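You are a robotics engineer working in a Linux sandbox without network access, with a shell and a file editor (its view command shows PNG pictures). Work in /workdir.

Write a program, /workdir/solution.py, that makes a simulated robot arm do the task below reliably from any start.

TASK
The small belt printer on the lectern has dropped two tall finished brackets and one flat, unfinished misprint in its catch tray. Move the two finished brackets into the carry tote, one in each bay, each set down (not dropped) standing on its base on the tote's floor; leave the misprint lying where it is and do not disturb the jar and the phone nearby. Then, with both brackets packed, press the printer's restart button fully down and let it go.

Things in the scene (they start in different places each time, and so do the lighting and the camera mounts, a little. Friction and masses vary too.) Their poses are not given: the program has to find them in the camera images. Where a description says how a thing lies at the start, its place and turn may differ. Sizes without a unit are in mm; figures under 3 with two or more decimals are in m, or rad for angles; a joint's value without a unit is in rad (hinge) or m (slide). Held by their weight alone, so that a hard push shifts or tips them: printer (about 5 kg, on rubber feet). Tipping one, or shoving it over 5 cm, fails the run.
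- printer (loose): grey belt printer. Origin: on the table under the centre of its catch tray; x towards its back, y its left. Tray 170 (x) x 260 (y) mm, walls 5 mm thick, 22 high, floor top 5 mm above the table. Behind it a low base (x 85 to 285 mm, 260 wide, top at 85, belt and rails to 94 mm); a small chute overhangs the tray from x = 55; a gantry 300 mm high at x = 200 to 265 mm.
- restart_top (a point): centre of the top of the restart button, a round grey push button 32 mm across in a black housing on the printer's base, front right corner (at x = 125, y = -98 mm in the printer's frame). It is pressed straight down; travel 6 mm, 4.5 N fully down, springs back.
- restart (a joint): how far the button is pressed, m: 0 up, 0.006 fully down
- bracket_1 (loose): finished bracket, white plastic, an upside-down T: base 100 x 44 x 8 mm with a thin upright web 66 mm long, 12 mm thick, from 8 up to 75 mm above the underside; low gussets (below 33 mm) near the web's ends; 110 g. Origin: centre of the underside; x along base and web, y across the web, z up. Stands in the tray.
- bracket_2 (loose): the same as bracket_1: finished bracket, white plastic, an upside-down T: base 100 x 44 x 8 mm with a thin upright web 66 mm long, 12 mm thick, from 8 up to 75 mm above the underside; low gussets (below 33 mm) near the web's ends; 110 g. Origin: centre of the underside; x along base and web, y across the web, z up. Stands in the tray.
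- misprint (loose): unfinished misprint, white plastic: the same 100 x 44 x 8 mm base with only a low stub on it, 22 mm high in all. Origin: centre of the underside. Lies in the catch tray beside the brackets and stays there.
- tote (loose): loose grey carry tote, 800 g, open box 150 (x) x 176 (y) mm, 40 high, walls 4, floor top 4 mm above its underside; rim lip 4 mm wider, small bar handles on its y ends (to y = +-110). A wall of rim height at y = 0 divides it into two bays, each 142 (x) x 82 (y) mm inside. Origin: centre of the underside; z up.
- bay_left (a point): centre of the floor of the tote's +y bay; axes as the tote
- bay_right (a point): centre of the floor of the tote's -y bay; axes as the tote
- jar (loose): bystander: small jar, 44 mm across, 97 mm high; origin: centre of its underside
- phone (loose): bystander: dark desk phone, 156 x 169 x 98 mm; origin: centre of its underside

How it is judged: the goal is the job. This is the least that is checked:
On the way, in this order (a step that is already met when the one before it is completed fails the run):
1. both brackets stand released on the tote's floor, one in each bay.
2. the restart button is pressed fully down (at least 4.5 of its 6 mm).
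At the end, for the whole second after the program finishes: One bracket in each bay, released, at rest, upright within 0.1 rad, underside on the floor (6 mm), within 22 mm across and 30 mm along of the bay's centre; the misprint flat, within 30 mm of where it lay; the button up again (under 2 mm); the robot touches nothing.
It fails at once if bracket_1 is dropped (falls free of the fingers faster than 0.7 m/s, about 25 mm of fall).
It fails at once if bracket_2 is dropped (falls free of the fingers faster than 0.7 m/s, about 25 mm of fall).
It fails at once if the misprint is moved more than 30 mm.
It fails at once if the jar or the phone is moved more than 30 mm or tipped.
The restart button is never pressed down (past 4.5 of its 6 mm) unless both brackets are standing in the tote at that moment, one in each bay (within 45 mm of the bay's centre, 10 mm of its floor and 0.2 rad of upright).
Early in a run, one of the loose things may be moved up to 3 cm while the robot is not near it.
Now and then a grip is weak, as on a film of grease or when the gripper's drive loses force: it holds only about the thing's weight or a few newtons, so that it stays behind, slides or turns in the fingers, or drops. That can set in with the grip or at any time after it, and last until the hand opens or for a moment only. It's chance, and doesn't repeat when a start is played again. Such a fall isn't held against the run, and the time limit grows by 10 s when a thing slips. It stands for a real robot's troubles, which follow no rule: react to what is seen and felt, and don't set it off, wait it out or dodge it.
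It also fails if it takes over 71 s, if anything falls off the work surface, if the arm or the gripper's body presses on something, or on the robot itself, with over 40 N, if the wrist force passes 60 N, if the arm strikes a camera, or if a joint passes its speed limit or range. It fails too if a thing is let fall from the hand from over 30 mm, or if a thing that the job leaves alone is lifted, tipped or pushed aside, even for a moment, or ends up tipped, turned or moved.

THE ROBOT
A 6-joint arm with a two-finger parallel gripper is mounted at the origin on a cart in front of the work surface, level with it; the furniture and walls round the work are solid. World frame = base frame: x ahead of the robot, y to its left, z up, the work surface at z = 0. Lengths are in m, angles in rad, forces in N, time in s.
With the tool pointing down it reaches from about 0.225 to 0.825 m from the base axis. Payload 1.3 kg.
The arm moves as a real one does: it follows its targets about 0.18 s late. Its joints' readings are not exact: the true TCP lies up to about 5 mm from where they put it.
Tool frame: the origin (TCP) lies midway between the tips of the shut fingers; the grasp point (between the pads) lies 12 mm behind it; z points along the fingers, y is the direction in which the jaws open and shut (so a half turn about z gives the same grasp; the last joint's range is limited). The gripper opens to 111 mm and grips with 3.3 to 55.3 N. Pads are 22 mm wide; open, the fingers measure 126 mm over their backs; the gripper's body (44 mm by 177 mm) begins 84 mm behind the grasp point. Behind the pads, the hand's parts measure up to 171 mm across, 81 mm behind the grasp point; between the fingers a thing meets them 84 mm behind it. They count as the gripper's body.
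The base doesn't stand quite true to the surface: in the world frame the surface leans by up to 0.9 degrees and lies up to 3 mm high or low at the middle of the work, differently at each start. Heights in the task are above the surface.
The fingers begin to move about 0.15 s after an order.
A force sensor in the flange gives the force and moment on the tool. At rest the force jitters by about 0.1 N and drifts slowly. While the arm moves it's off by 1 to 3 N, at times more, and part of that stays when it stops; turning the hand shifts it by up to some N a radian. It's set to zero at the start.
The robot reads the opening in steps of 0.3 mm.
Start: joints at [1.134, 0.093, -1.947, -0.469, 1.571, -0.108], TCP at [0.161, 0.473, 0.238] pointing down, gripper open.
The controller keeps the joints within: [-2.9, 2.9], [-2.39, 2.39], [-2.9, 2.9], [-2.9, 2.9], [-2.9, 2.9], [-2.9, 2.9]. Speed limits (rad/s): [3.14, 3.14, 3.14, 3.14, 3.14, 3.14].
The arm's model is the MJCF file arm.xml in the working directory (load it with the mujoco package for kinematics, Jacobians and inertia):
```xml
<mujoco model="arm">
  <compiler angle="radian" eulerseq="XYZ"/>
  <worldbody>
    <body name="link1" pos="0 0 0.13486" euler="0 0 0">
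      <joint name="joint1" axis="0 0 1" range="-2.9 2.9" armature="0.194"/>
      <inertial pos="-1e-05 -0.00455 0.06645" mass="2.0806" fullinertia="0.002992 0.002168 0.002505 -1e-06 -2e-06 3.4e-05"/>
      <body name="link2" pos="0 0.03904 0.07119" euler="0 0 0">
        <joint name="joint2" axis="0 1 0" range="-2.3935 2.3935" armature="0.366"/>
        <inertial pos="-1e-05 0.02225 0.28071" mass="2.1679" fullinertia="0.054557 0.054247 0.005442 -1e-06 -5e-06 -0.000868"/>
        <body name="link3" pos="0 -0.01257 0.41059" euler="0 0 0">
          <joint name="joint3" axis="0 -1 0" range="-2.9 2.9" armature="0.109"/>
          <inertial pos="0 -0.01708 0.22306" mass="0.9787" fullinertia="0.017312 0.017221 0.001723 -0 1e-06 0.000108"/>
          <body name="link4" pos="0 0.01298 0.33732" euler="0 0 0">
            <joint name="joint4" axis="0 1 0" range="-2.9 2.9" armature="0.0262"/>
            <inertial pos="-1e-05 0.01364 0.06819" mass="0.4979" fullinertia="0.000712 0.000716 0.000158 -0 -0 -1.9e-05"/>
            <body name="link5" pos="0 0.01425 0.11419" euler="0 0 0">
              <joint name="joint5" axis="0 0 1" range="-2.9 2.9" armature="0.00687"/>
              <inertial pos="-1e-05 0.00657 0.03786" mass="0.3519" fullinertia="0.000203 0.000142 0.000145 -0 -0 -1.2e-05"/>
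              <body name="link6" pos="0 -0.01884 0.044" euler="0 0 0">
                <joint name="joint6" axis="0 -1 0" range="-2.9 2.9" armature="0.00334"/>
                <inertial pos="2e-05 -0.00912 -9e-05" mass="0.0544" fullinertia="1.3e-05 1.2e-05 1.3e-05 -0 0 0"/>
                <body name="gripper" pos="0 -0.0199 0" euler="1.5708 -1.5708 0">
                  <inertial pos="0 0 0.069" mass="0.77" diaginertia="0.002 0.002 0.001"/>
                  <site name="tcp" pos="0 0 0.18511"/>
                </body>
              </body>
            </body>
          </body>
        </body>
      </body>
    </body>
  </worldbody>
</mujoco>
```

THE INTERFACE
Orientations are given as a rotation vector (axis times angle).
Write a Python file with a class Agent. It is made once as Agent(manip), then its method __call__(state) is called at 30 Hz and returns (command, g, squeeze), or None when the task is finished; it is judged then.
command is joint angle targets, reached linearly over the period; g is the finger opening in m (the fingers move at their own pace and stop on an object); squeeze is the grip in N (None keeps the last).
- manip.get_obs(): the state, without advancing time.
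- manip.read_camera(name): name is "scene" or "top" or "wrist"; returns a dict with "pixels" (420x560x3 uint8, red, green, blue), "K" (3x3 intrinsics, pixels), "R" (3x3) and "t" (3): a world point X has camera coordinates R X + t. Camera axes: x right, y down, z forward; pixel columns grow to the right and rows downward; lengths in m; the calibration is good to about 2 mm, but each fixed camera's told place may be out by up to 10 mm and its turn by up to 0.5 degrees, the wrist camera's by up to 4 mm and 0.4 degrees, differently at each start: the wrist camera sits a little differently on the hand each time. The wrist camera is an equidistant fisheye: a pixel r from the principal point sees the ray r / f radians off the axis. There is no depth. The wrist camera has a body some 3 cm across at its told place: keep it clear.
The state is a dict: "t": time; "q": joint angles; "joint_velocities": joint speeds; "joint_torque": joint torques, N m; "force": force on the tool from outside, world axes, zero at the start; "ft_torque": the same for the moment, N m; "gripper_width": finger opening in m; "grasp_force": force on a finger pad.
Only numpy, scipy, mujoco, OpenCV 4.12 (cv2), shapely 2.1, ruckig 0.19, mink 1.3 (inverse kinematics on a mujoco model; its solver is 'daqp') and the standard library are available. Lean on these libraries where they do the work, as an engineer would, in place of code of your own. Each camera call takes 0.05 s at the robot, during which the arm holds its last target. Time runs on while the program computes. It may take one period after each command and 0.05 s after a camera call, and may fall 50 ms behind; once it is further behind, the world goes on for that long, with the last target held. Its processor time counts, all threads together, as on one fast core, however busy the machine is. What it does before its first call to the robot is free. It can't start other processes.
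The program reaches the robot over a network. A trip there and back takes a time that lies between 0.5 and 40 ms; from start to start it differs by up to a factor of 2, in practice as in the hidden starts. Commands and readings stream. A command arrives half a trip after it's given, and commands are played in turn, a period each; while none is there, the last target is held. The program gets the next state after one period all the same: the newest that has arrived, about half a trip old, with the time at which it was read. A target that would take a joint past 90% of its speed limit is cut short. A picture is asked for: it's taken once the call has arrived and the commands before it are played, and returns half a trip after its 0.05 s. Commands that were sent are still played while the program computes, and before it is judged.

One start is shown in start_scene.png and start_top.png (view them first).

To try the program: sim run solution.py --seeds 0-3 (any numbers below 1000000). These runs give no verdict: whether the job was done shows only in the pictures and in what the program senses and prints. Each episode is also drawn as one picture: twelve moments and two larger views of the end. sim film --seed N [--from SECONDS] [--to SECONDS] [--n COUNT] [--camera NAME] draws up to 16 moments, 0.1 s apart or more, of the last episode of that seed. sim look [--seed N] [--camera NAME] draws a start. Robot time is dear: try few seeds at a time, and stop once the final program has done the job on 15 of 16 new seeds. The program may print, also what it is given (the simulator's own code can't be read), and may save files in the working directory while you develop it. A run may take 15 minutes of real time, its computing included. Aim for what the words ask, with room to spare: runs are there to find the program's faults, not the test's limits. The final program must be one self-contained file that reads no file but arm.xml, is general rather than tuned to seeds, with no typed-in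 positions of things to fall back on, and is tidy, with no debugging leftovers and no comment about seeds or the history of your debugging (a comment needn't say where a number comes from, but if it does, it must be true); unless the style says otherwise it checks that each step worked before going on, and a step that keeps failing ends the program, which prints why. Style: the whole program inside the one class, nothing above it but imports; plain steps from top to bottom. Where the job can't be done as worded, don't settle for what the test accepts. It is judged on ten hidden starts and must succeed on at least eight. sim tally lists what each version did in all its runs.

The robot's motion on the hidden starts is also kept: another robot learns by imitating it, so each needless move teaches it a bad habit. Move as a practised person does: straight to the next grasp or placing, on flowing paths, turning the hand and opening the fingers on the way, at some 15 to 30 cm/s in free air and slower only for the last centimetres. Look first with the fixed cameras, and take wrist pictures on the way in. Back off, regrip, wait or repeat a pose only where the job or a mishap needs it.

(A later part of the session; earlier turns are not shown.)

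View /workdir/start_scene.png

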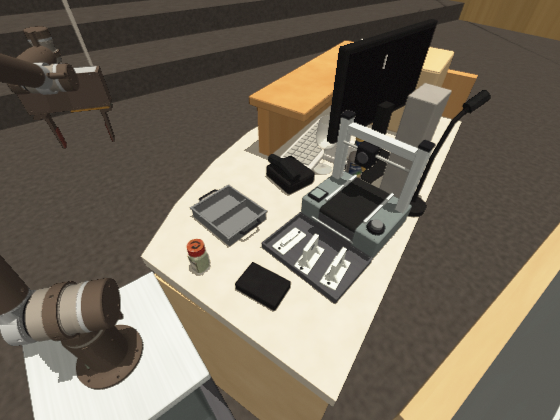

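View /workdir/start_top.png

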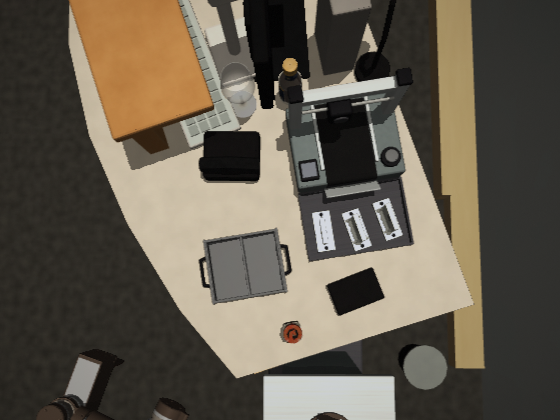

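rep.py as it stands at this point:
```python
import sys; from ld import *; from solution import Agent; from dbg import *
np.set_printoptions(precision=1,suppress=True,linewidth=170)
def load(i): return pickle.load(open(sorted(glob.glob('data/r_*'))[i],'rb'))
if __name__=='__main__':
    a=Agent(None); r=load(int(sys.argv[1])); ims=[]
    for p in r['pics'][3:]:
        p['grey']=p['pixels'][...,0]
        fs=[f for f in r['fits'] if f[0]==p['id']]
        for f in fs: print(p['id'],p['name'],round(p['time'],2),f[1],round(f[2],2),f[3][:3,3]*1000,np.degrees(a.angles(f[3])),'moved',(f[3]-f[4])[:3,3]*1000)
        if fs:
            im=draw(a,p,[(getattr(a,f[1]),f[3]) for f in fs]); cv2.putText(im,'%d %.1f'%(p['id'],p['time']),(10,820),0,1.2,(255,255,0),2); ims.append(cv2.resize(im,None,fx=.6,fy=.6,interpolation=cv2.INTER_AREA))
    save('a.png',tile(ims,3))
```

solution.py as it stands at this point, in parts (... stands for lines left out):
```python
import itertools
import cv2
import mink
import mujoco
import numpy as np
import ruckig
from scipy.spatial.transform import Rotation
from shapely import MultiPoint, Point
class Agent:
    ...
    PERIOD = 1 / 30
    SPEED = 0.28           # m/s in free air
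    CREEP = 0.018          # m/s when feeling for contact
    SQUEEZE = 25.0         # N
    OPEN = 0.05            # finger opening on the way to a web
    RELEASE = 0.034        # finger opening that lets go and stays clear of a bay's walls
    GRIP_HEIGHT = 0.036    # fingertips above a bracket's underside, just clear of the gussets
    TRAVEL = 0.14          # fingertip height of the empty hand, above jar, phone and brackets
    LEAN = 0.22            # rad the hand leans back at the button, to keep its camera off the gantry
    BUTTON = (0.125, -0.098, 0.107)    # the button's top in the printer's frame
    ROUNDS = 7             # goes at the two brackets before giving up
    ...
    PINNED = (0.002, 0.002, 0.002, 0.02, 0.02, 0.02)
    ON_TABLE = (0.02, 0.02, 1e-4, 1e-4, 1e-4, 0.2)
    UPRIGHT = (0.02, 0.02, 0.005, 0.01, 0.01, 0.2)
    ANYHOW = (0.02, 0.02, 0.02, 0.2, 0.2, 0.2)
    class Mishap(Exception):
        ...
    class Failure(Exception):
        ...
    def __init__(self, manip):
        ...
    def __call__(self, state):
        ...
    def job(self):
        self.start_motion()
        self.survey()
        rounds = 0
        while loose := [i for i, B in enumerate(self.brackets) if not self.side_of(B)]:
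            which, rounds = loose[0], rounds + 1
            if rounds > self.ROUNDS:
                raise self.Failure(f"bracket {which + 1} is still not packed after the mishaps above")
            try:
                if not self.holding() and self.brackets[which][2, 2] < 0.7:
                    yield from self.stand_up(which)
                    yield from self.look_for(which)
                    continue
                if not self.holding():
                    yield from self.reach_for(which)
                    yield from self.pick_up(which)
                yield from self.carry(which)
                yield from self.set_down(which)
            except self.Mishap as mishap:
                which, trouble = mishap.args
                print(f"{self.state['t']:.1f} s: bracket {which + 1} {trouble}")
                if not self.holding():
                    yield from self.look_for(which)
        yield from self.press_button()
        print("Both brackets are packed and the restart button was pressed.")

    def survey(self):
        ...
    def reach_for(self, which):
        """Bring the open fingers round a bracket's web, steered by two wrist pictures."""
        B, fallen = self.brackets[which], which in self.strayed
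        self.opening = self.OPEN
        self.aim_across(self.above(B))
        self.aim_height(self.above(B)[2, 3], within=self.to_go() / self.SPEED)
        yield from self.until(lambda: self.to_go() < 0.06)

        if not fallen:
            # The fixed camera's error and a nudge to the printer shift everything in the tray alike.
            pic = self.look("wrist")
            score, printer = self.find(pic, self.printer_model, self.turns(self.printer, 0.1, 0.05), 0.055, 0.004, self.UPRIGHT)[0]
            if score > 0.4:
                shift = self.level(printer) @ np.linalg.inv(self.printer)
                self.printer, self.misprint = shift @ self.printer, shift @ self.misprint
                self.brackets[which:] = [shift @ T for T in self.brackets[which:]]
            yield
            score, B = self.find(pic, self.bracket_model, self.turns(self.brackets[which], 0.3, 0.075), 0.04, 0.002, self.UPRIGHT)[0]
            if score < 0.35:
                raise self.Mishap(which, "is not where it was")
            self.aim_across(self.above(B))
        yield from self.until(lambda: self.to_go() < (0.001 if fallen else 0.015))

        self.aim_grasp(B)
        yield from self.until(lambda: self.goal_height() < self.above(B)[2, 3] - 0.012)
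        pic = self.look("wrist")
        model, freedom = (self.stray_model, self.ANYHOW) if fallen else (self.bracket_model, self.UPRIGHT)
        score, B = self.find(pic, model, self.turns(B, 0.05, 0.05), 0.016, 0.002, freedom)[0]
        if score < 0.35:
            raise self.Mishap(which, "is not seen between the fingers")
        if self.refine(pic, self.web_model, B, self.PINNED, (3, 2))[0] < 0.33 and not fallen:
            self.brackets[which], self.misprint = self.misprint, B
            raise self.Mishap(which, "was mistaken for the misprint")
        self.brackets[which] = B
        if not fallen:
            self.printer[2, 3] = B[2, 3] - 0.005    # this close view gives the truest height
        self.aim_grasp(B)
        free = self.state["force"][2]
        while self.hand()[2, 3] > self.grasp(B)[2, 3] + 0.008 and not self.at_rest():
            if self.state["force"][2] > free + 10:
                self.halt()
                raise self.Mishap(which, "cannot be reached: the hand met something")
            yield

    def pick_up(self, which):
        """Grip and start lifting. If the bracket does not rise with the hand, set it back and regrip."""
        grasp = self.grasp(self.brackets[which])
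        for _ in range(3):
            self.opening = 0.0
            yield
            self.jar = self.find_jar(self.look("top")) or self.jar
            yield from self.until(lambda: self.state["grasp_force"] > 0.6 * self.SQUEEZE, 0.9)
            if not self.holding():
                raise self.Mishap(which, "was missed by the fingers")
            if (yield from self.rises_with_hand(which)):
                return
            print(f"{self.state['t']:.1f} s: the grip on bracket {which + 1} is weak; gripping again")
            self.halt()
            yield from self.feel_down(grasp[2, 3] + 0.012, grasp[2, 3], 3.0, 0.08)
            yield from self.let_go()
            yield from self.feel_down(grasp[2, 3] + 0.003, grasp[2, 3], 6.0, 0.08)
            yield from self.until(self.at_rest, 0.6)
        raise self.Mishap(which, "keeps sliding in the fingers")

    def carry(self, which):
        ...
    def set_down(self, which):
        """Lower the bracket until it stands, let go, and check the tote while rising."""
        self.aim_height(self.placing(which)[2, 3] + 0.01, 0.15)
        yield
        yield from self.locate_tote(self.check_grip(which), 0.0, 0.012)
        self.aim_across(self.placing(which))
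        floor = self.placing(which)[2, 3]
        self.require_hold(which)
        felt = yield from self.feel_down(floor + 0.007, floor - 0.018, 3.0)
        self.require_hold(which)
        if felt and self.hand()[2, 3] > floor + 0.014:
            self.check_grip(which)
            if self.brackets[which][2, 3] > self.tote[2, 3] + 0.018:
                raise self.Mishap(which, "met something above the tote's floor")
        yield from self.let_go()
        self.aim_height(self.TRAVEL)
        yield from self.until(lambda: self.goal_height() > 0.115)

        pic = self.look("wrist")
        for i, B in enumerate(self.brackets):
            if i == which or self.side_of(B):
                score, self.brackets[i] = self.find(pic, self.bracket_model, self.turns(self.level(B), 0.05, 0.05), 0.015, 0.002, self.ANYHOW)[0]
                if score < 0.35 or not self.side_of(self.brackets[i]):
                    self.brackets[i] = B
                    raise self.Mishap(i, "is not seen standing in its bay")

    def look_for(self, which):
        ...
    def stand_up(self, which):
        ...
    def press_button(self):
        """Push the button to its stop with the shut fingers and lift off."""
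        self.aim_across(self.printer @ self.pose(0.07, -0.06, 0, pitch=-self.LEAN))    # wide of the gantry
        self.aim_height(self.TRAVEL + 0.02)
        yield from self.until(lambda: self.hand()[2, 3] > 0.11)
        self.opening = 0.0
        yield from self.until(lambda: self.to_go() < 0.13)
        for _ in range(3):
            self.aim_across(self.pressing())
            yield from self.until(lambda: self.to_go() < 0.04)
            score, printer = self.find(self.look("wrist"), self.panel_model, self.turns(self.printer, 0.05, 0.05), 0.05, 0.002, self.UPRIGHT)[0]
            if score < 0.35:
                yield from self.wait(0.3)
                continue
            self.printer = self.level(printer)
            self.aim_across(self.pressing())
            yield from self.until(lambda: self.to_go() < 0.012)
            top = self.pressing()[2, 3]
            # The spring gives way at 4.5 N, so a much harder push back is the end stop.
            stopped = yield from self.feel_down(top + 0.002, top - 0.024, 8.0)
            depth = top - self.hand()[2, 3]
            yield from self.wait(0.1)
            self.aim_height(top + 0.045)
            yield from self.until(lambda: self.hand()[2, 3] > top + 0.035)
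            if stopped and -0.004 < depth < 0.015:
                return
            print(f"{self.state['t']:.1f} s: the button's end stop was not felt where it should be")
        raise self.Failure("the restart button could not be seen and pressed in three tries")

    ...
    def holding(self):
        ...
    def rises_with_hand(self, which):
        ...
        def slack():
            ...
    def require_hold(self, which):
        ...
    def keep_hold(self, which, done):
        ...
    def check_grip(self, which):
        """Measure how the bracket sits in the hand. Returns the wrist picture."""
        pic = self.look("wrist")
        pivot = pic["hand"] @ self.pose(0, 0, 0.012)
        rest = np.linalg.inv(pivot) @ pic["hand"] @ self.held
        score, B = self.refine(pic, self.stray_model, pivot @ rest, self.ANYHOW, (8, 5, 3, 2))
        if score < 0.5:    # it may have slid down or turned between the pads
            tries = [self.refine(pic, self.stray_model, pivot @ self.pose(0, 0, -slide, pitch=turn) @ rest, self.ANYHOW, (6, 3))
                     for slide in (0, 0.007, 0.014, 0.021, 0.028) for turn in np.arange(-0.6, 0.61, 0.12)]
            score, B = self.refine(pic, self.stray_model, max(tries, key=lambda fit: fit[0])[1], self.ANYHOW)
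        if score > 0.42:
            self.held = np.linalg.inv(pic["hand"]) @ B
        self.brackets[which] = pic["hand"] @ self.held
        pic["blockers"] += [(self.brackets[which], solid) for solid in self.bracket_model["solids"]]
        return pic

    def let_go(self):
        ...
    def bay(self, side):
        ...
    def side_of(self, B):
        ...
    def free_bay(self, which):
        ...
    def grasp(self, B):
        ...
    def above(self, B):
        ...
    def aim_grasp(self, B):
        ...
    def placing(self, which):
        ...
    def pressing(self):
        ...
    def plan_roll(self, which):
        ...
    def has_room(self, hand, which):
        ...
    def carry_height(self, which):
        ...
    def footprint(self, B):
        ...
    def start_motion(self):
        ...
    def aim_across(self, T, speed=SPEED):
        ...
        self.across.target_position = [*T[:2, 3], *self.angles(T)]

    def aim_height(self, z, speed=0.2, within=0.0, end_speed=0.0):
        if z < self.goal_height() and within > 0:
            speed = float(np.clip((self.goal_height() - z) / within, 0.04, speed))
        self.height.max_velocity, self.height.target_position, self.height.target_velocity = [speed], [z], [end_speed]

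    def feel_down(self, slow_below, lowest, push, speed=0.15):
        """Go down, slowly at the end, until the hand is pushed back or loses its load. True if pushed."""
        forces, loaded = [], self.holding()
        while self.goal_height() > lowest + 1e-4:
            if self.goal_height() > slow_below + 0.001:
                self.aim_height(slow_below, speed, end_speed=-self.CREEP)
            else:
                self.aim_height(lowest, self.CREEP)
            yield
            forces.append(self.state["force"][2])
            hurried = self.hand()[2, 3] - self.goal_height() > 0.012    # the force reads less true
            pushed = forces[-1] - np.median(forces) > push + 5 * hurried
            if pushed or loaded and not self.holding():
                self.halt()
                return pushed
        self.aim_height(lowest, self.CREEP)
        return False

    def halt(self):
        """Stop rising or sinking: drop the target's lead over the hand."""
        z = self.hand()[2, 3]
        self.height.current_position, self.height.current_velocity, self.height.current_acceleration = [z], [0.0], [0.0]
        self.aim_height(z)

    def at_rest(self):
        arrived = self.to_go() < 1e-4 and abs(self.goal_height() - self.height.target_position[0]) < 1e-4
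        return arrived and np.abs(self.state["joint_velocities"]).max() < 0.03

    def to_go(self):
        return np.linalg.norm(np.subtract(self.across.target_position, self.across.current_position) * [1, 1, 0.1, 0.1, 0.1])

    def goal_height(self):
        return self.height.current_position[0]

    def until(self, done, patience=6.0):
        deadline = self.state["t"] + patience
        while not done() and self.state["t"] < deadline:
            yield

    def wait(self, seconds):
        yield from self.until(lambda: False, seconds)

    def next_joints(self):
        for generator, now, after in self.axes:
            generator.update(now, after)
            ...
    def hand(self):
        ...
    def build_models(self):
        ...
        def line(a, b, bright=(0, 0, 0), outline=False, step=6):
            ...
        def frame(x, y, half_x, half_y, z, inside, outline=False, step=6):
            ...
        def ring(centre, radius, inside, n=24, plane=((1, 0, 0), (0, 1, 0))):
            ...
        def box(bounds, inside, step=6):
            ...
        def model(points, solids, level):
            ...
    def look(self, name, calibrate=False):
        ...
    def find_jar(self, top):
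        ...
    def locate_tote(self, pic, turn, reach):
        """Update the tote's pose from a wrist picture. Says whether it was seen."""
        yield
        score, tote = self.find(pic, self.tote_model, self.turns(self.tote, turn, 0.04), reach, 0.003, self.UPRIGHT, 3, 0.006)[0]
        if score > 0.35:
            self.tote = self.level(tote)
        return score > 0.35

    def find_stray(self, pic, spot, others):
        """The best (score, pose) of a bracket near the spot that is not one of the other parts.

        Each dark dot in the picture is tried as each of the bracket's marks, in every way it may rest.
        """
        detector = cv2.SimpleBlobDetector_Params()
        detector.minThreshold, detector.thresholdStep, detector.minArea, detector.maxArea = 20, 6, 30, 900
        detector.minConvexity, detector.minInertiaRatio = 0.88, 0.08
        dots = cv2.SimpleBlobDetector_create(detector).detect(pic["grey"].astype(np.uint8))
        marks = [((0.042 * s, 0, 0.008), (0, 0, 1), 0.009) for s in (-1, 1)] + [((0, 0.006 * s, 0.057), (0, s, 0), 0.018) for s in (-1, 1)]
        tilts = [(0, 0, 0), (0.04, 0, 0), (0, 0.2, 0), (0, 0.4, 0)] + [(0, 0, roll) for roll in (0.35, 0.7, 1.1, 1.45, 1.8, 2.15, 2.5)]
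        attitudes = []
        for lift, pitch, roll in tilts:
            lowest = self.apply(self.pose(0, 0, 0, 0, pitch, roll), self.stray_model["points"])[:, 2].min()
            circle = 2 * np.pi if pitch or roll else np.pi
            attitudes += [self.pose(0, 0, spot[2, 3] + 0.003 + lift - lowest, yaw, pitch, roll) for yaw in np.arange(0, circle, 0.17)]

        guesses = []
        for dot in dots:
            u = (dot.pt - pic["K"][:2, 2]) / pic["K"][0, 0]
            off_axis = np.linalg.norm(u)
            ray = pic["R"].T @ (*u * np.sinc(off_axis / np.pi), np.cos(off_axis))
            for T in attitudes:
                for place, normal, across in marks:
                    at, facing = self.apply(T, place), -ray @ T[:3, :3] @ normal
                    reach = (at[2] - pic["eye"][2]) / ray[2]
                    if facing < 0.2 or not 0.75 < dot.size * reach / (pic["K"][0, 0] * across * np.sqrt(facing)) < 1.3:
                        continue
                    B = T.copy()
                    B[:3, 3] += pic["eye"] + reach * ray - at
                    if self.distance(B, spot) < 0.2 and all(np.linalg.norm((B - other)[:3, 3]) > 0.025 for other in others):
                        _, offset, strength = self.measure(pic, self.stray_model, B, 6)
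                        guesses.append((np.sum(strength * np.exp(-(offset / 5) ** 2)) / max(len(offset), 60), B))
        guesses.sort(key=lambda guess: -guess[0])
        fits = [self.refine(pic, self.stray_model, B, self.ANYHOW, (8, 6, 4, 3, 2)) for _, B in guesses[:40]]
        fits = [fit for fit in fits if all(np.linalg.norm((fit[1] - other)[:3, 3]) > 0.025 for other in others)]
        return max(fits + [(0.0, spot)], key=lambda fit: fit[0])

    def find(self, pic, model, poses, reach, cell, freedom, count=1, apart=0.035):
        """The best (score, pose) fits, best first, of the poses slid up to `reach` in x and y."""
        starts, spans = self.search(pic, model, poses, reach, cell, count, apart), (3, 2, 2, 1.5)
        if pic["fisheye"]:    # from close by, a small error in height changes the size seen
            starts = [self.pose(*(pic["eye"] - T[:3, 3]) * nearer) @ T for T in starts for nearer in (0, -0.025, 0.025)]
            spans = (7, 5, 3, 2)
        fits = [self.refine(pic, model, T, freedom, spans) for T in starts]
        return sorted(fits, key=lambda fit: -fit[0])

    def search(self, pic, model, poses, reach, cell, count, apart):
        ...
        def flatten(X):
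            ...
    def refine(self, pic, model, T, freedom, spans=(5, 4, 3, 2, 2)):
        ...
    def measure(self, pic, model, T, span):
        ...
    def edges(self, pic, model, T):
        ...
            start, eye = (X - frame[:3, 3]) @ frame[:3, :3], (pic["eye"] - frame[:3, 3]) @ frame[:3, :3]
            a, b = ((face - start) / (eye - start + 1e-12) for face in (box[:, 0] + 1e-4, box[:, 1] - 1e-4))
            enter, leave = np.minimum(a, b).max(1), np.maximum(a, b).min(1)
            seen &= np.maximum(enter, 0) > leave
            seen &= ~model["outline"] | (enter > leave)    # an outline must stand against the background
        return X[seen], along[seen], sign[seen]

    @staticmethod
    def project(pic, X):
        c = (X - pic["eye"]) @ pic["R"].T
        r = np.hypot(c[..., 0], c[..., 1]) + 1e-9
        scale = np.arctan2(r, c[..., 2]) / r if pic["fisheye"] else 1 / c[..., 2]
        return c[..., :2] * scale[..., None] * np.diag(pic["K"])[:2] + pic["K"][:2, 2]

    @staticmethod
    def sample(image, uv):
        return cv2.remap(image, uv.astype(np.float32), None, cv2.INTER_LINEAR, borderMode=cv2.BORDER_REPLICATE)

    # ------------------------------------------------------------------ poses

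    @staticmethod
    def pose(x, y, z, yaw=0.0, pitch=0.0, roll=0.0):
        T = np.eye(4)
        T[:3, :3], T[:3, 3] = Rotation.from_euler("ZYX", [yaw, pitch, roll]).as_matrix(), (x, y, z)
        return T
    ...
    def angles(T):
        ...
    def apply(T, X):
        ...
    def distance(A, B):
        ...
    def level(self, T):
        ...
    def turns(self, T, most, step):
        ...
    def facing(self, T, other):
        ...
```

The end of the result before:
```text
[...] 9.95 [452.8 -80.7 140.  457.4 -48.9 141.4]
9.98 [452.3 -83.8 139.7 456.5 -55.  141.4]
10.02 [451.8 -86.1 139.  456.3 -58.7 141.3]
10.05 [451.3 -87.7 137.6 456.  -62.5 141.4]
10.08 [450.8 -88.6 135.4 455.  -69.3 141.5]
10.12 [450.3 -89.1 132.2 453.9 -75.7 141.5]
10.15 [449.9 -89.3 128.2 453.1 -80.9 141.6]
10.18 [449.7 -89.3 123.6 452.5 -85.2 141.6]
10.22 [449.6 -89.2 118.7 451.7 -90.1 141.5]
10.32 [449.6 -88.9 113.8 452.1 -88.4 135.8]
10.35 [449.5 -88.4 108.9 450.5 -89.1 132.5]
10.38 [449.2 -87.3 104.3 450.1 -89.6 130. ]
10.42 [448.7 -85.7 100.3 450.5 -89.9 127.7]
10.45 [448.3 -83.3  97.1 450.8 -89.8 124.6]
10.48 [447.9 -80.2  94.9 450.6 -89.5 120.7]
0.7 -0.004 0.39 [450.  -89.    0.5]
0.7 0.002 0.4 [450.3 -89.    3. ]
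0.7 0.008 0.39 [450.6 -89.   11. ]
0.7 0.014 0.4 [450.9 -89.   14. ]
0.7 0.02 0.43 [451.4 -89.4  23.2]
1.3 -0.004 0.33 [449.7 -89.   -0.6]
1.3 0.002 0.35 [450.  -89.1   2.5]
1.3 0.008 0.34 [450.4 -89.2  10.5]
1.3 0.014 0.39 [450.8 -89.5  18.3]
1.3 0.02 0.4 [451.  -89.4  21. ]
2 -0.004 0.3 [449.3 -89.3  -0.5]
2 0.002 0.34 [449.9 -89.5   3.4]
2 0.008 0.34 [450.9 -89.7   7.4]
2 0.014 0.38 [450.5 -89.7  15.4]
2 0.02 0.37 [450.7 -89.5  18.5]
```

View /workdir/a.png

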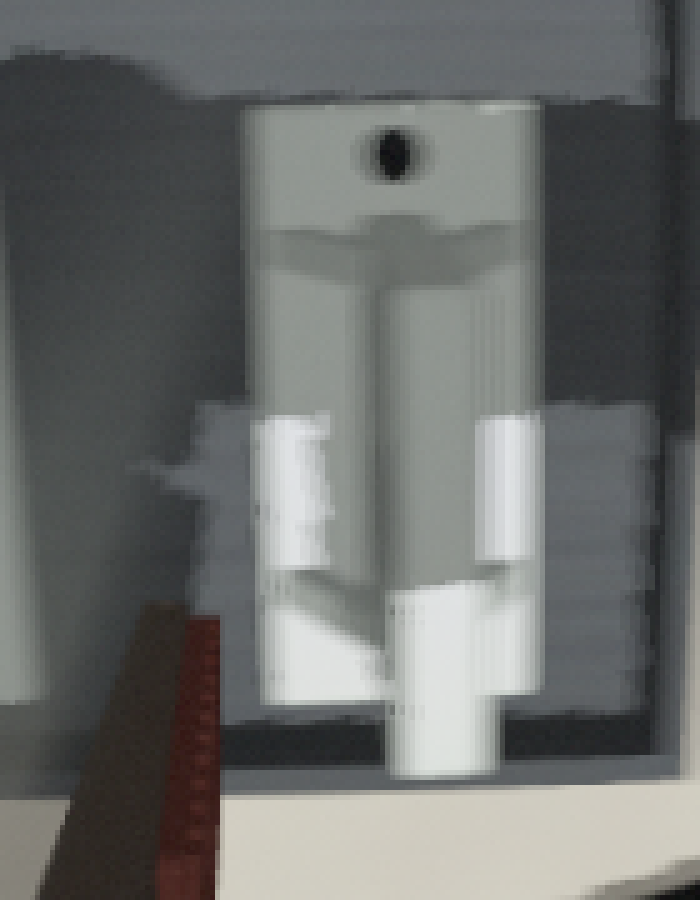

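```bash
cd /workdir; python - <<'E'
s=open('solution.py').read()
def rep(a,b):
    global s
    assert s.count(a)==1,(s.count(a),a); s=s.replace(a,b)
rep('''        yield from self.until(lambda: self.goal_height() < self.above(B)[2, 3] - 0.012)
''','''        yield from self.until_sinking()
''')
rep('''        if self.refine(pic, self.web_model, B, self.PINNED, (3, 2))[0] < 0.25 and not fallen:'''.replace('0.25','0.33')+'''
            self.brackets[which], self.misprint = self.misprint, B
            raise self.Mishap(which, "was mistaken for the misprint")
''','')
rep('''            if not self.holding():
                raise self.Mishap(which, "was missed by the fingers")
            if (yield''','''            if not self.holding():
                if attempt == 0 and self.distance(grasp, self.printer) < 0.11:
                    self.brackets[which], self.misprint = self.misprint, self.brackets[which]
                    raise self.Mishap(which, "has no web to grip: that part is the misprint")
                raise self.Mishap(which, "was missed by the fingers")
            if (yield''')
rep('''        for _ in range(3):
            self.opening = 0.0''','''        for attempt in range(3):
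            self.opening = 0.0''')
rep('''        self.aim_height(self.placing(which)[2, 3] + 0.01, 0.15)
        yield
''','''        self.aim_height(self.placing(which)[2, 3] + 0.015, 0.15)
        yield from self.until_sinking()
''')
rep('''    def wait(self''','''    def until_sinking(self):
        """By the time the lagging hand starts down it has all but stopped sideways: pictures are sharp."""
        start = self.hand()[2, 3]
        yield from self.until(lambda: self.hand()[2, 3] < start - 0.004, 0.45)

    def wait(self''')
i=s.index("        pivot = pic[\"hand\"]"); j=s.index("        self.brackets[which] = pic[\"hand\"] @ self.held")
s=s[:i]+'''        score, B = self.find(pic, self.stray_model, [pic["hand"] @ self.held], 0.006, 0.0015, self.GRIPPED)[0]
        if score < 0.55:    # it may have slid down or turned between the pads
            pads = pic["hand"] @ self.pose(0, self.held[1, 3], 0.012)
            tries = [self.refine(pic, self.stray_model, pads @ self.pose(0, 0, -slide, pitch=turn) @ self.pose(0, 0, -0.012 - self.GRIP_HEIGHT), self.ANYHOW, (6, 3))
                     for slide in (0, 0.007, 0.014, 0.021, 0.028) for turn in np.arange(-0.6, 0.61, 0.12)]
            slipped = self.refine(pic, self.stray_model, max(tries, key=lambda fit: fit[0])[1], self.ANYHOW)
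            if slipped[0] > score + 0.08:
                score, B = slipped
        if score > 0.42:
            self.held = np.linalg.inv(pic["hand"]) @ B
'''+s[j:]
rep('''    ANYHOW =''','''    GRIPPED = (0.02, 0.02, 0.02, 0.001, 0.001, 0.02)
    ANYHOW =''')
i=s.index("            score, printer = self.find(self.look(\"wrist\"), self.panel_model"); j=s.index("            top = self.pressing()[2, 3]")
s=s[:i]+'''            if not self.locate_button(0.05):
                yield from self.wait(0.3)
                continue
            yield from self.until(lambda: self.to_go() < 0.01)
            self.aim_height(self.pressing()[2, 3] + 0.012, 0.1)
            yield from self.until_sinking()
            self.locate_button(0.012)
'''+s[j:]
rep('''    def find_stray''','''    def locate_button(self, reach):
        """Update the printer's pose from a wrist picture of its top, and re-aim. Says whether it was seen."""
        score, printer = self.find(self.look("wrist"), self.panel_model, self.turns(self.printer, 0.05, 0.05), reach, 0.002, self.UPRIGHT)[0]
        if score > 0.35:
            self.printer = self.level(printer)
            self.aim_across(self.pressing())
        return score > 0.35

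    def find_stray''')
open('solution.py','w').write(s)
E
cat > t13.py <<'E'
from rep import *
a=Agent(None)
def grey(p,s=.7): p['grey']=cv2.GaussianBlur(cv2.cvtColor(p["pixels"], cv2.COLOR_RGB2GRAY).astype(np.float32), (0, 0), s); return p
N=len(glob.glob('data/r_*')); f0=a.find; sc=[0]
def f(*x): r=f0(*x); sc[0]=r[0][0]; return r
a.find=f
for n in range(7,N):
    r=load(n); out=[]; L=r['log']
    for k,p in enumerate(r['pics'][3:-3],3):
        if p['name']=='top': a.held=a.pose(0,0,-.036); out.append('|'); continue
        w=L[np.searchsorted(L[:,0],p['time']),10]
        if .008<w<.0125:
            p=grey(p); p['blockers']=p['blockers'][:3]; a.look=lambda n:p; a.brackets=[0,0]; a.check_grip(0)
            out.append('%.2f z%.0f p%.0f'%(sc[0],a.held[2,3]*1000,np.degrees(a.angles(a.held))[1]))
    print(n,'  '.join(out))
    k=np.argmax(L[-45:,9])+len(L)-45
    if L[k,10]<.002 and L[k,9]-np.median(L[k-50:k-25,9])>6:
        b=np.median(L[k-55:k-25,9]); j=k
        while L[j,9]>b+1: j-=1
        print('      travel %.1f'%((L[j,6]-L[k,6])*1000), 'depth %.1f'%((r['printer'][2,3]+.109-L[k,6])*1000))
E
python t13.py
```

```text
7 |  0.74 z-35 p0  0.75 z-35 p0  0.68 z-35 p0  0.71 z-35 p0  |  0.74 z-35 p0  0.75 z-35 p0  0.59 z-36 p0  0.66 z-35 p0
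      travel 6.4 depth 7.0
8 |  0.75 z-35 p0  0.74 z-35 p0  0.67 z-35 p0  0.65 z-36 p0  |  0.75 z-38 p0  0.76 z-38 p0  0.64 z-37 p0  0.67 z-38 p0
      travel 6.3 depth 3.7
9 |  0.75 z-36 p0  0.75 z-36 p0  0.68 z-36 p0
10 |  0.73 z-36 p-0  0.73 z-36 p-0  0.64 z-37 p-0
11 |  0.61 z-37 p0  0.62 z-36 p0
12 |  0.74 z-38 p0  0.75 z-38 p0  0.63 z-41 p0
13 |  0.61 z-37 p0  0.62 z-36 p0  0.17 z-36 p0
14 |  0.75 z-38 p0  0.75 z-37 p0
15 |  0.75 z-36 p0  0.75 z-36 p0  0.69 z-36 p0  |  0.75 z-36 p0  0.76 z-36 p-0  0.61 z-36 p-0  0.68 z-37 p-0
      travel 6.9 depth 6.3
16 |  0.73 z-36 p-0  0.68 z-46 p0  |  0.75 z-36 p0  0.75 z-36 p0  0.66 z-35 p0  |  0.72 z-37 p-0  0.71 z-37 p-0  0.56 z-41 p-0  0.63 z-37 p-0
      travel 7.8 depth -0.2
17 |  0.72 z-36 p-0  |  0.71 z-35 p-0  0.73 z-35 p-0  0.64 z-33 p-0
18 |  0.75 z-38 p0  0.75 z-38 p0  0.62 z-40 p0  |  0.74 z-38 p0  0.75 z-38 p0  0.30 z-38 p0  0.34 z-38 p0  |  0.65 z-37 p0  0.64 z-38 p0  0.64 z-37 p0  0.69 z-37 p0
      travel 6.6 depth 4.1
19 |  0.61 z-36 p0  0.62 z-36 p0  |  0.66 z-36 p0  0.68 z-35 p0  0.52 z-34 p0  0.60 z-34 p0
      travel 6.4 depth 2.3
20 |  0.71 z-36 p-0  0.71 z-36 p-0  |  0.50 z-38 p-0  0.51 z-37 p-0  0.63 z-33 p-0  0.63 z-33 p-0  |  0.71 z-36 p-0  0.72 z-36 p-0  0.54 z-39 p0  0.64 z-37 p0
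      travel 6.8 depth 6.3
21 |  0.70 z-34 p-0  0.72 z-34 p-0  0.67 z-35 p-0  0.60 z-34 p-0  |  0.71 z-34 p-0  0.71 z-34 p-0  0.53 z-36 p-0  0.64 z-34 p-0
      travel 6.6 depth 3.8
22 |  0.75 z-37 p0  0.69 z-36 p0  0.62 z-36 p0  0.63 z-36 p0  |  0.74 z-37 p0  0.76 z-37 p0  0.66 z-37 p0  0.65 z-37 p0
      travel 6.4 depth 4.4
23 |  0.75 z-38 p0  |  0.76 z-37 p0  0.76 z-37 p0  0.63 z-40 p0  0.67 z-39 p0  |  0.74 z-38 p0  0.75 z-38 p0  0.64 z-45 p0  0.70 z-45 p0
      travel 6.3 depth 4.5
24 |  0.70 z-38 p0  0.72 z-38 p0  0.64 z-38 p0  0.64 z-38 p0  |  0.67 z-38 p0  0.67 z-37 p0  0.57 z-35 p0  0.64 z-37 p0  0.61 z-39 p0  0.60 z-37 p0  0.60 z-37 p0
      travel 7.2 depth 0.8
25 |  0.78 z-36 p-0  0.79 z-36 p-0  0.68 z-36 p-0  0.73 z-36 p-0  |  0.78 z-36 p-0  0.79 z-36 p-0  0.68 z-36 p-0  0.69 z-36 p-0
      travel 6.8 depth 8.0
26 |  0.69 z-36 p-0  0.68 z-36 p-0  0.54 z-35 p-0  0.59 z-37 p-0  |  0.66 z-36 p-0  0.67 z-36 p-0  0.48 z-35 p0  0.56 z-36 p-0
      travel 6.8 depth 7.3
27 |  0.70 z-39 p-0  0.71 z-38 p-0  0.53 z-44 p-0  0.53 z-44 p-0  |  0.72 z-36 p-0  |  0.73 z-37 p-0  0.72 z-37 p-0  0.56 z-39 p-0  0.56 z-39 p-0
      travel 6.6 depth 5.1
28 |  0.70 z-37 p-0  0.72 z-37 p-0  0.66 z-37 p-0  0.66 z-37 p-0  |  |  |  |  |
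```

```bash
cd /workdir; python - <<'E'
s=open('solution.py').read()
def rep(a,b):
    global s
    assert s.count(a)==1,(s.count(a),a); s=s.replace(a,b)
i=s.index("            tries = [self.refine(pic, self.stray_model, pads"); j=s.index("            if slipped[0]")
s=s[:i]+'''            hanging = self.pose(0, 0, -0.012 - self.GRIP_HEIGHT)
            tries = [self.refine(pic, self.stray_model, pads @ self.pose(0, 0, -slide, pitch=turn) @ hanging, self.ANYHOW, (8, 4))
                     for slide in (0, 0.007, 0.014, 0.021, 0.028) for turn in np.arange(-0.6, 0.61, 0.12)]
            slipped = self.ranked(self.refine(pic, self.stray_model, T, self.ANYHOW) for _, T in self.ranked(tries)[:6])[0]
'''+s[j:]
rep('''        fits = [self.refine(pic, model, T, freedom, spans) for T in starts]
        return sorted(fits, key=lambda fit: -fit[0])
''','''        return self.ranked(self.refine(pic, model, T, freedom, spans) for T in starts)
''')
rep('''        guesses.sort(key=lambda guess: -guess[0])
''','')
rep("in guesses[:40]]","in self.ranked(guesses)[:40]]")
rep("return max(fits + [(0.0, spot)], key=lambda fit: fit[0])","return self.ranked(fits + [(0.0, spot)])[0]")
rep('''    @staticmethod
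    def project''','''    @staticmethod
    def ranked(fits):
        return sorted(fits, key=lambda fit: -fit[0])

    @staticmethod
    def project''')
i=s.index("    def feel_down"); j=s.index("    def halt")
s=s[:i]+'''    def feel_down(self, slow_below, lowest, push, speed=0.15):
        """Go down, slowly at the end, until the hand is pushed back or loses its load.

        Returns how far the thing below gave way from the first touch, or None if nothing pushed back.
        """
        forces, untouched, loaded = [], self.hand()[2, 3], self.holding()
        while self.goal_height() > lowest + 1e-4:
            if self.goal_height() > slow_below + 0.001:
                self.aim_height(slow_below, speed, end_speed=-self.CREEP)
            else:
                self.aim_height(lowest, self.CREEP)
            yield
            forces.append(self.state["force"][2])
            z, force = self.hand()[2, 3], forces[-1] - np.median(forces[:20])
            hurried = z - self.goal_height() > 0.012    # the force reads less true at speed
            if force < 1.0:
                untouched = z
            if force > push + 5 * hurried:
                self.halt()
                return untouched - z
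            if loaded and not self.holding():
                self.halt()
                return None
        self.aim_height(lowest, self.CREEP)
        return None

'''+s[j:]
rep("felt = yield from self.feel_down(floor + 0.007, floor - 0.018, 3.0)","yield from self.feel_down(floor + 0.007, floor - 0.018, 3.0)")
rep("if felt and self.hand()","if self.hand()")
rep('''            stopped = yield from self.feel_down(top + 0.002, top - 0.024, 8.0)
            depth = top - self.hand()[2, 3]
''','''            travel = yield from self.feel_down(top + 0.003, top - 0.024, 8.0, 0.1)
''')
rep("if stopped and -0.004 < depth < 0.015:","if travel is not None and travel > 0.0035:")
rep("the button's end stop was not felt where it should be","the button's travel and end stop were not felt")
open('solution.py','w').write(s)
E
python t13.py | grep '^18'; sed -n 1,420p solution.py
```

```text
18 |  0.75 z-38 p0  0.75 z-38 p0  0.62 z-40 p0  |  0.74 z-38 p0  0.75 z-38 p0  0.30 z-38 p0  0.34 z-27 p37  |  0.65 z-37 p0  0.64 z-38 p0  0.64 z-37 p0  0.69 z-37 p0
import itertools

import cv2
import mink
import mujoco
import numpy as np
import ruckig
from scipy.spatial.transform import Rotation
from shapely import MultiPoint, Point


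class Agent:
    """Packs the two finished brackets into the tote, then presses the restart button.

    Poses are 4x4 matrices in the world frame. A "hand" pose sits at the TCP with x towards the
    wrist camera, y along the jaws and z up the fingers. The steps are generators: each bare
    `yield` lets one control period pass while the hand keeps moving towards its goal.
    """

    PERIOD = 1 / 30
    SPEED = 0.28           # m/s in free air
    CREEP = 0.018          # m/s when feeling for contact
    SQUEEZE = 25.0         # N
    OPEN = 0.05            # finger opening on the way to a web
    RELEASE = 0.034        # finger opening that lets go and stays clear of a bay's walls
    GRIP_HEIGHT = 0.036    # fingertips above a bracket's underside, just clear of the gussets
    TRAVEL = 0.14          # fingertip height of the empty hand, above jar, phone and brackets
    LEAN = 0.22            # rad the hand leans back at the button, to keep its camera off the gantry
    BUTTON = (0.125, -0.098, 0.107)    # the button's top in the printer's frame
    ROUNDS = 7             # goes at the two brackets before giving up
    # How far a fit is expected to shift (m) and turn (rad) in x, y and z.
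    PINNED = (0.002, 0.002, 0.002, 0.02, 0.02, 0.02)
    ON_TABLE = (0.02, 0.02, 1e-4, 1e-4, 1e-4, 0.2)
    UPRIGHT = (0.02, 0.02, 0.005, 0.01, 0.01, 0.2)
    GRIPPED = (0.02, 0.02, 0.02, 0.001, 0.001, 0.02)
    ANYHOW = (0.02, 0.02, 0.02, 0.2, 0.2, 0.2)

    class Mishap(Exception):
        """A step went wrong with a bracket: args are its index and what happened."""

    class Failure(Exception):
        """The job cannot be finished; the message says why."""

    def __init__(self, manip):
        cv2.setNumThreads(1)
        self.manip = manip
        arm = mujoco.MjModel.from_xml_path("arm.xml")
        self.commanded, self.sensed = mink.Configuration(arm), mink.Configuration(arm)
        self.tcp_task = mink.FrameTask("tcp", "site", position_cost=1.0, orientation_cost=0.3)
        self.build_models()
        self.steps = self.job()

    def __call__(self, state):
        self.state = state
        try:
            next(self.steps)
        except StopIteration:
            return None
        except self.Failure as reason:
            print(f"Stopped at {state['t']:.1f} s: {reason}")
            return None
        return self.next_joints(), self.opening, self.SQUEEZE

    # ------------------------------------------------------------------ the job

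    def job(self):
        self.start_motion()
        self.survey()
        rounds = 0
        while loose := [i for i, B in enumerate(self.brackets) if not self.side_of(B)]:
            which, rounds = loose[0], rounds + 1
            if rounds > self.ROUNDS:
                raise self.Failure(f"bracket {which + 1} is still not packed after the mishaps above")
            try:
                if not self.holding() and self.brackets[which][2, 2] < 0.7:
                    yield from self.stand_up(which)
                    yield from self.look_for(which)
                    continue
                if not self.holding():
                    yield from self.reach_for(which)
                    yield from self.pick_up(which)
                yield from self.carry(which)
                yield from self.set_down(which)
            except self.Mishap as mishap:
                which, trouble = mishap.args
                print(f"{self.state['t']:.1f} s: bracket {which + 1} {trouble}")
                if not self.holding():
                    yield from self.look_for(which)
        yield from self.press_button()
        print("Both brackets are packed and the restart button was pressed.")

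    def survey(self):
        """Find printer, tote, parts and jar from above; tell the parts apart from the side."""
        top, side = self.look("top"), self.look("scene")
        self.look("wrist", calibrate=True)
        middle, reach = self.pose(0.525, 0, 0), (0.3, 0.5)
        score, self.printer = self.find(top, self.printer_model, self.turns(middle, 1.0, 0.06), reach, 0.006, self.ON_TABLE, 3)[0]
        if score < 0.45:
            raise self.Failure("the printer is not in the top picture")
        score, self.tote = self.find(top, self.tote_model, self.turns(middle, np.pi / 2, 0.07), reach, 0.005, self.ON_TABLE, 4)[0]
        if score < 0.35:
            raise self.Failure("the tote is not in the top picture")
        floor = self.printer @ self.pose(0, 0, 0.005)
        found = self.find(top, self.plate_model, self.turns(floor, np.pi / 2, 0.1), (0.09, 0.13), 0.003, self.ON_TABLE, 3)
        if found[-1][0] < 0.5:
            raise self.Failure("fewer than three parts are seen in the tray")
        self.jar = self.find_jar(top)

        _, from_side = self.find(side, self.printer_model, [self.printer], 0.04, 0.003, self.UPRIGHT)[0]
        to_side = from_side @ np.linalg.inv(self.printer)
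        tallness = [self.refine(side, self.web_model, to_side @ T, self.PINNED, (2, 2))[0]
                    - self.refine(side, self.plate_model, to_side @ T, self.PINNED, (2, 2))[0] for _, T in found]
        self.misprint, *self.brackets = (found[i][1] for i in np.argsort(tallness))
        # The bracket nearer the tote goes first, into the far bay: neither passes over the other.
        self.brackets.sort(key=lambda B: self.distance(B, self.tote))
        self.strayed = set()

    def reach_for(self, which):
        """Bring the open fingers round a bracket's web, steered by two wrist pictures."""
        B, fallen = self.brackets[which], which in self.strayed
        self.opening = self.OPEN
        self.aim_across(self.above(B))
        self.aim_height(self.above(B)[2, 3], within=self.to_go() / self.SPEED)
        yield from self.until(lambda: self.to_go() < 0.06)

        if not fallen:
            # The fixed camera's error and a nudge to the printer shift everything in the tray alike.
            pic = self.look("wrist")
            score, printer = self.find(pic, self.printer_model, self.turns(self.printer, 0.1, 0.05), 0.055, 0.004, self.UPRIGHT)[0]
            if score > 0.4:
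                shift = self.level(printer) @ np.linalg.inv(self.printer)
                self.printer, self.misprint = shift @ self.printer, shift @ self.misprint
                self.brackets[which:] = [shift @ T for T in self.brackets[which:]]
            yield
            score, B = self.find(pic, self.bracket_model, self.turns(self.brackets[which], 0.3, 0.075), 0.04, 0.002, self.UPRIGHT)[0]
            if score < 0.35:
                raise self.Mishap(which, "is not where it was")
            self.aim_across(self.above(B))
        yield from self.until(lambda: self.to_go() < (0.001 if fallen else 0.015))

        self.aim_grasp(B)
        yield from self.until_sinking()
        pic = self.look("wrist")
        model, freedom = (self.stray_model, self.ANYHOW) if fallen else (self.bracket_model, self.UPRIGHT)
        score, B = self.find(pic, model, self.turns(B, 0.05, 0.05), 0.016, 0.002, freedom)[0]
        if score < 0.35:
            raise self.Mishap(which, "is not seen between the fingers")
        self.brackets[which] = B
        if not fallen:
            self.printer[2, 3] = B[2, 3] - 0.005    # this close view gives the truest height
        self.aim_grasp(B)
        free = self.state["force"][2]
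        while self.hand()[2, 3] > self.grasp(B)[2, 3] + 0.008 and not self.at_rest():
            if self.state["force"][2] > free + 10:
                self.halt()
                raise self.Mishap(which, "cannot be reached: the hand met something")
            yield

    def pick_up(self, which):
        """Grip and start lifting. If the bracket does not rise with the hand, set it back and regrip."""
        grasp = self.grasp(self.brackets[which])
        for attempt in range(3):
            self.opening = 0.0
            yield
            self.jar = self.find_jar(self.look("top")) or self.jar
            yield from self.until(lambda: self.state["grasp_force"] > 0.6 * self.SQUEEZE, 0.9)
            if not self.holding():
                if attempt == 0 and self.distance(grasp, self.printer) < 0.11:
                    self.brackets[which], self.misprint = self.misprint, self.brackets[which]
                    raise self.Mishap(which, "has no web to grip: that part is the misprint")
                raise self.Mishap(which, "was missed by the fingers")
            if (yield from self.rises_with_hand(which)):
                return
            print(f"{self.state['t']:.1f} s: the grip on bracket {which + 1} is weak; gripping again")
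            self.halt()
            yield from self.feel_down(grasp[2, 3] + 0.012, grasp[2, 3], 3.0, 0.08)
            yield from self.let_go()
            yield from self.feel_down(grasp[2, 3] + 0.003, grasp[2, 3], 6.0, 0.08)
            yield from self.until(self.at_rest, 0.6)
        raise self.Mishap(which, "keeps sliding in the fingers")

    def carry(self, which):
        """Take the bracket to above its bay, locating the tote and the grip on the way in."""
        self.aim_height(self.carry_height(which))
        yield from self.keep_hold(which, lambda: self.goal_height() > self.carry_height(which) - 0.035)
        self.aim_across(self.placing(which))
        yield from self.keep_hold(which, lambda: self.to_go() < 0.055)
        if not (yield from self.locate_tote(self.check_grip(which), 0.2, 0.055)):
            yield from self.keep_hold(which, lambda: self.to_go() < 0.001)
            if not (yield from self.locate_tote(self.check_grip(which), 0.4, 0.07)):
                raise self.Mishap(which, "is over the tote's last known place, but the tote is not seen")
        self.aim_across(self.placing(which))
        yield from self.keep_hold(which, lambda: self.to_go() < 0.008)

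    def set_down(self, which):
        """Lower the bracket until it stands, let go, and check the tote while rising."""
        self.aim_height(self.placing(which)[2, 3] + 0.015, 0.15)
        yield from self.until_sinking()
        yield from self.locate_tote(self.check_grip(which), 0.0, 0.012)
        self.aim_across(self.placing(which))
        floor = self.placing(which)[2, 3]
        self.require_hold(which)
        yield from self.feel_down(floor + 0.007, floor - 0.018, 3.0)
        self.require_hold(which)
        if self.hand()[2, 3] > floor + 0.014:
            self.check_grip(which)
            if self.brackets[which][2, 3] > self.tote[2, 3] + 0.018:
                raise self.Mishap(which, "met something above the tote's floor")
        yield from self.let_go()
        self.aim_height(self.TRAVEL)
        yield from self.until(lambda: self.goal_height() > 0.115)

        pic = self.look("wrist")
        for i, B in enumerate(self.brackets):
            if i == which or self.side_of(B):
                score, self.brackets[i] = self.find(pic, self.bracket_model, self.turns(self.level(B), 0.05, 0.05), 0.015, 0.002, self.ANYHOW)[0]
                if score < 0.35 or not self.side_of(self.brackets[i]):
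                    self.brackets[i] = B
                    raise self.Mishap(i, "is not seen standing in its bay")

    def look_for(self, which):
        """Rise over where the bracket was lost and find it again, standing, leaning or lying."""
        self.strayed.add(which)
        spot = self.pose(*self.brackets[which][:2, 3], self.tote[2, 3], self.angles(self.printer)[0])
        self.aim_height(self.TRAVEL + 0.03)
        self.aim_across(self.pose(*self.across.current_position[:2], 0, *self.across.current_position[2:]))
        self.opening = max(self.opening, self.RELEASE)
        yield from self.until(lambda: self.hand()[2, 3] > 0.11)
        self.opening = self.OPEN
        for view in (self.pose(-0.02, 0, 0), self.pose(-0.04, -0.07, 0)):
            self.aim_across(spot @ view)
            yield from self.until(self.at_rest, 3.0)
            pic = self.look("wrist")
            yield from self.locate_tote(pic, 0.2, 0.055)
            score, B = self.find_stray(pic, spot, [self.misprint, self.brackets[1 - which]])
            yield
            if score > 0.45:
                break
        else:
            raise self.Failure(f"bracket {which + 1} is lost from sight")
        self.brackets[which] = B

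    def stand_up(self, which):
        """Take a fallen bracket by its web's ends, roll the hand over and set it on its base in its bay."""
        print(f"{self.state['t']:.1f} s: bracket {which + 1} has fallen over; standing it up")
        take, put = self.plan_roll(which)
        self.opening = 0.084
        self.aim_across(take)
        yield from self.until(self.at_rest, 4.0)
        yield from self.feel_down(take[2, 3] + 0.02, take[2, 3] - 0.003, 4.0, 0.1)
        yield from self.until(self.at_rest, 0.5)
        self.opening = 0.0
        yield from self.until(lambda: self.state["grasp_force"] > 0.6 * self.SQUEEZE, 1.2)
        if not 0.06 < self.state["gripper_width"] < 0.072:
            self.opening = 0.084
            yield from self.until(lambda: self.state["gripper_width"] > 0.08, 1.0)
            raise self.Mishap(which, "was missed by the fingers")
        self.aim_height(self.TRAVEL + 0.025)
        yield from self.until(lambda: self.goal_height() > self.TRAVEL)
        self.aim_across(put)
        yield from self.until(lambda: self.to_go() < 0.001)
        if self.state["gripper_width"] > 0.06:
            yield from self.feel_down(put[2, 3] + 0.01, put[2, 3] - 0.02, 3.0, 0.1)
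            self.brackets[which] = self.free_bay(which)
        self.opening = 0.09
        yield from self.wait(0.6)

    def press_button(self):
        """Push the button to its stop with the shut fingers and lift off."""
        self.aim_across(self.printer @ self.pose(0.07, -0.06, 0, pitch=-self.LEAN))    # wide of the gantry
        self.aim_height(self.TRAVEL + 0.02)
        yield from self.until(lambda: self.hand()[2, 3] > 0.11)
        self.opening = 0.0
        yield from self.until(lambda: self.to_go() < 0.13)
        for _ in range(3):
            self.aim_across(self.pressing())
            yield from self.until(lambda: self.to_go() < 0.04)
            if not self.locate_button(0.05):
                yield from self.wait(0.3)
                continue
            yield from self.until(lambda: self.to_go() < 0.01)
            self.aim_height(self.pressing()[2, 3] + 0.012, 0.1)
            yield from self.until_sinking()
            self.locate_button(0.012)
            top = self.pressing()[2, 3]
            # The spring gives way at 4.5 N, so a much harder push back is the end stop.
            travel = yield from self.feel_down(top + 0.003, top - 0.024, 8.0, 0.1)
            yield from self.wait(0.1)
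            self.aim_height(top + 0.045)
            yield from self.until(lambda: self.hand()[2, 3] > top + 0.035)
            if travel is not None and travel > 0.0035:
                return
            print(f"{self.state['t']:.1f} s: the button's travel and end stop were not felt")
        raise self.Failure("the restart button could not be seen and pressed in three tries")

    # ------------------------------------------------------------------ the grip

    def holding(self):
        return self.opening == 0 and 0.008 < self.state["gripper_width"] < 0.018

    def rises_with_hand(self, which):
        """Start the lift, and say whether the grip keeps its force and the bracket its place in it."""
        def slack():
            return self.state["grasp_force"] < 0.5 * self.SQUEEZE

        self.held, start = self.pose(0, 0, -self.GRIP_HEIGHT), self.hand()[2, 3]
        self.aim_height(self.carry_height(which))
        yield from self.until(lambda: self.goal_height() > start + 0.002)
        self.check_grip(which)
        gripped = self.held
        yield from self.until(lambda: self.hand()[2, 3] > start + 0.008 or slack())
        if not slack():
            self.check_grip(which)
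        return not slack() and self.held[2, 3] > gripped[2, 3] - 0.005

    def require_hold(self, which):
        if not self.holding():
            raise self.Mishap(which, "slipped out of the fingers")
        self.brackets[which] = self.hand() @ self.held

    def keep_hold(self, which, done):
        """Let the hand move on until `done`, unless the fingers lose the bracket."""
        self.require_hold(which)
        while not done():
            yield
            self.require_hold(which)

    def check_grip(self, which):
        """Measure how the bracket sits in the hand. Returns the wrist picture."""
        pic = self.look("wrist")
        score, B = self.find(pic, self.stray_model, [pic["hand"] @ self.held], 0.006, 0.0015, self.GRIPPED)[0]
        if score < 0.55:    # it may have slid down or turned between the pads
            pads = pic["hand"] @ self.pose(0, self.held[1, 3], 0.012)
            hanging = self.pose(0, 0, -0.012 - self.GRIP_HEIGHT)
            tries = [self.refine(pic, self.stray_model, pads @ self.pose(0, 0, -slide, pitch=turn) @ hanging, self.ANYHOW, (8, 4))
                     for slide in (0, 0.007, 0.014, 0.021, 0.028) for turn in np.arange(-0.6, 0.61, 0.12)]
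            slipped = self.ranked(self.refine(pic, self.stray_model, T, self.ANYHOW) for _, T in self.ranked(tries)[:6])[0]
            if slipped[0] > score + 0.08:
                score, B = slipped
        if score > 0.42:
            self.held = np.linalg.inv(pic["hand"]) @ B
        self.brackets[which] = pic["hand"] @ self.held
        pic["blockers"] += [(self.brackets[which], solid) for solid in self.bracket_model["solids"]]
        return pic

    def let_go(self):
        self.opening = self.RELEASE
        yield from self.until(lambda: self.state["gripper_width"] > 0.02, 1.0)

    # ------------------------------------------------------------------ where the hand goes

    def bay(self, side):
        return self.tote @ self.pose(0, side * 0.043, 0.004)

    def side_of(self, B):
        """+1 or -1 if the bracket stands on the floor of that bay of the tote, else 0."""
        x, y, z = self.apply(np.linalg.inv(self.tote), B[:3, 3])
        return int(np.sign(y)) if abs(x) < 0.027 and abs(abs(y) - 0.043) < 0.021 and z < 0.018 and B[2, 2] > np.cos(0.15) else 0

    def free_bay(self, which):
        """The bay that the other bracket is not in; of two, the one further from the tray."""
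        taken = self.side_of(self.brackets[1 - which])
        return self.bay(-taken or max((1, -1), key=lambda side: self.distance(self.bay(side), self.printer)))

    def grasp(self, B):
        """The hand round the middle of the web; it follows a leaning bracket only part of the way."""
        yaw, *lean = self.angles(self.facing(B, self.printer))
        pads = self.apply(B, (0, 0, self.GRIP_HEIGHT + 0.012))
        return self.pose(*pads, yaw, *np.clip(lean, -0.4, 0.4)) @ self.pose(0, 0, -0.012)

    def above(self, B):
        """The grasp, drawn back along the fingers to travelling height."""
        grasp = self.grasp(B)
        return grasp @ self.pose(0, 0, max((self.TRAVEL - grasp[2, 3]) / grasp[2, 2], 0.08))

    def aim_grasp(self, B):
        """Head for the grasp along the fingers: slowly if that is a slanting line."""
        grasp = self.grasp(B)
        slant = np.linalg.norm(grasp[:2, 2]) / grasp[2, 2]
        self.aim_across(grasp, self.SPEED if slant < 0.08 else 0.07 * slant)
        self.aim_height(grasp[2, 3], 0.15 if slant < 0.08 else 0.07)

    def placing(self, which):
        return self.facing(self.free_bay(which), self.printer) @ np.linalg.inv(self.held)

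    def pressing(self):
        """Leaning back, the fingertips touch with their rear edge: 4 mm behind the TCP, and lower."""
        return self.printer @ self.pose(*self.BUTTON) @ self.pose(0.004, 0, 0.002, pitch=-self.LEAN)

    def plan_roll(self, which):
        """Hand poses that take a fallen bracket and put it down nearly upright, touching nothing.

        The hand leans towards the web's top to take it and the other way to put it down. What tilt
        is left is small enough for the bracket to rock onto its base when it is let go.
        """
        B = self.brackets[which]
        tilt, bay = np.arccos(B[2, 2]), self.facing(self.free_bay(which), B)
        low_side = np.sign(B[:3, 2] @ bay[:3, 1])
        low_edge = self.pose(0, low_side * 0.022, 0)
        leans = [(max(tilt - a - b, 0), a, b) for a in (0, 0.2, 0.35, 0.5, 0.65) for b in (0.6, 0.75, 0.9, 1.05)]
        leans.sort(key=lambda lean: max(lean[0], 0.3) + 0.2 * lean[2] + 0.1 * lean[1])
        places = [z for z in (0.042, 0.054, 0.032, 0.064) if (z - 0.008) * np.sin(tilt) + 0.022 * np.cos(tilt) > 0.016]    # not under the base
        ways = (1, -1) if B[1, 2] > 0 else (-1, 1)
        for (left, lean, _), z, way in itertools.product(leans, places, ways):
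            rest = bay @ low_edge @ self.pose(0, 0, 0, roll=-low_side * left) @ np.linalg.inv(low_edge)
            take = self.pose(*self.apply(B, (0, 0, z)), np.arctan2(way * B[1, 2], way * B[0, 2]), way * lean) @ self.pose(0, 0, -0.007)
            put = rest @ np.linalg.inv(B) @ take
            if left < 0.88 and self.has_room(take, which) and self.has_room(put, which):
                return take, put
        raise self.Failure(f"bracket {which + 1} has fallen where the hand has no room to stand it up")

    def has_room(self, hand, which):
        """Whether the last joint can turn to this pose and the open hand is clear of the known things."""
        if abs(np.arctan2(hand[1, 3], hand[0, 3]) - self.angles(hand)[0]) > 2.5:
            return False
        fingers = np.mgrid[-10:10:3j, -48:48:2j, 8:96:12j]
        body = np.mgrid[-22:22:5j, -88:88:19j, 96:176:9j]
        camera = np.mgrid[51:81:3j, -37:37:5j, 150:180:3j]
        X = self.apply(hand, np.hstack([part.reshape(3, -1) for part in (fingers, body, camera)]).T / 1000)
        things = [(self.tote, (-79, 79, y - half, y + half, 0, 40)) for y, half in ((-88, 4), (0, 2), (88, 4))]
```

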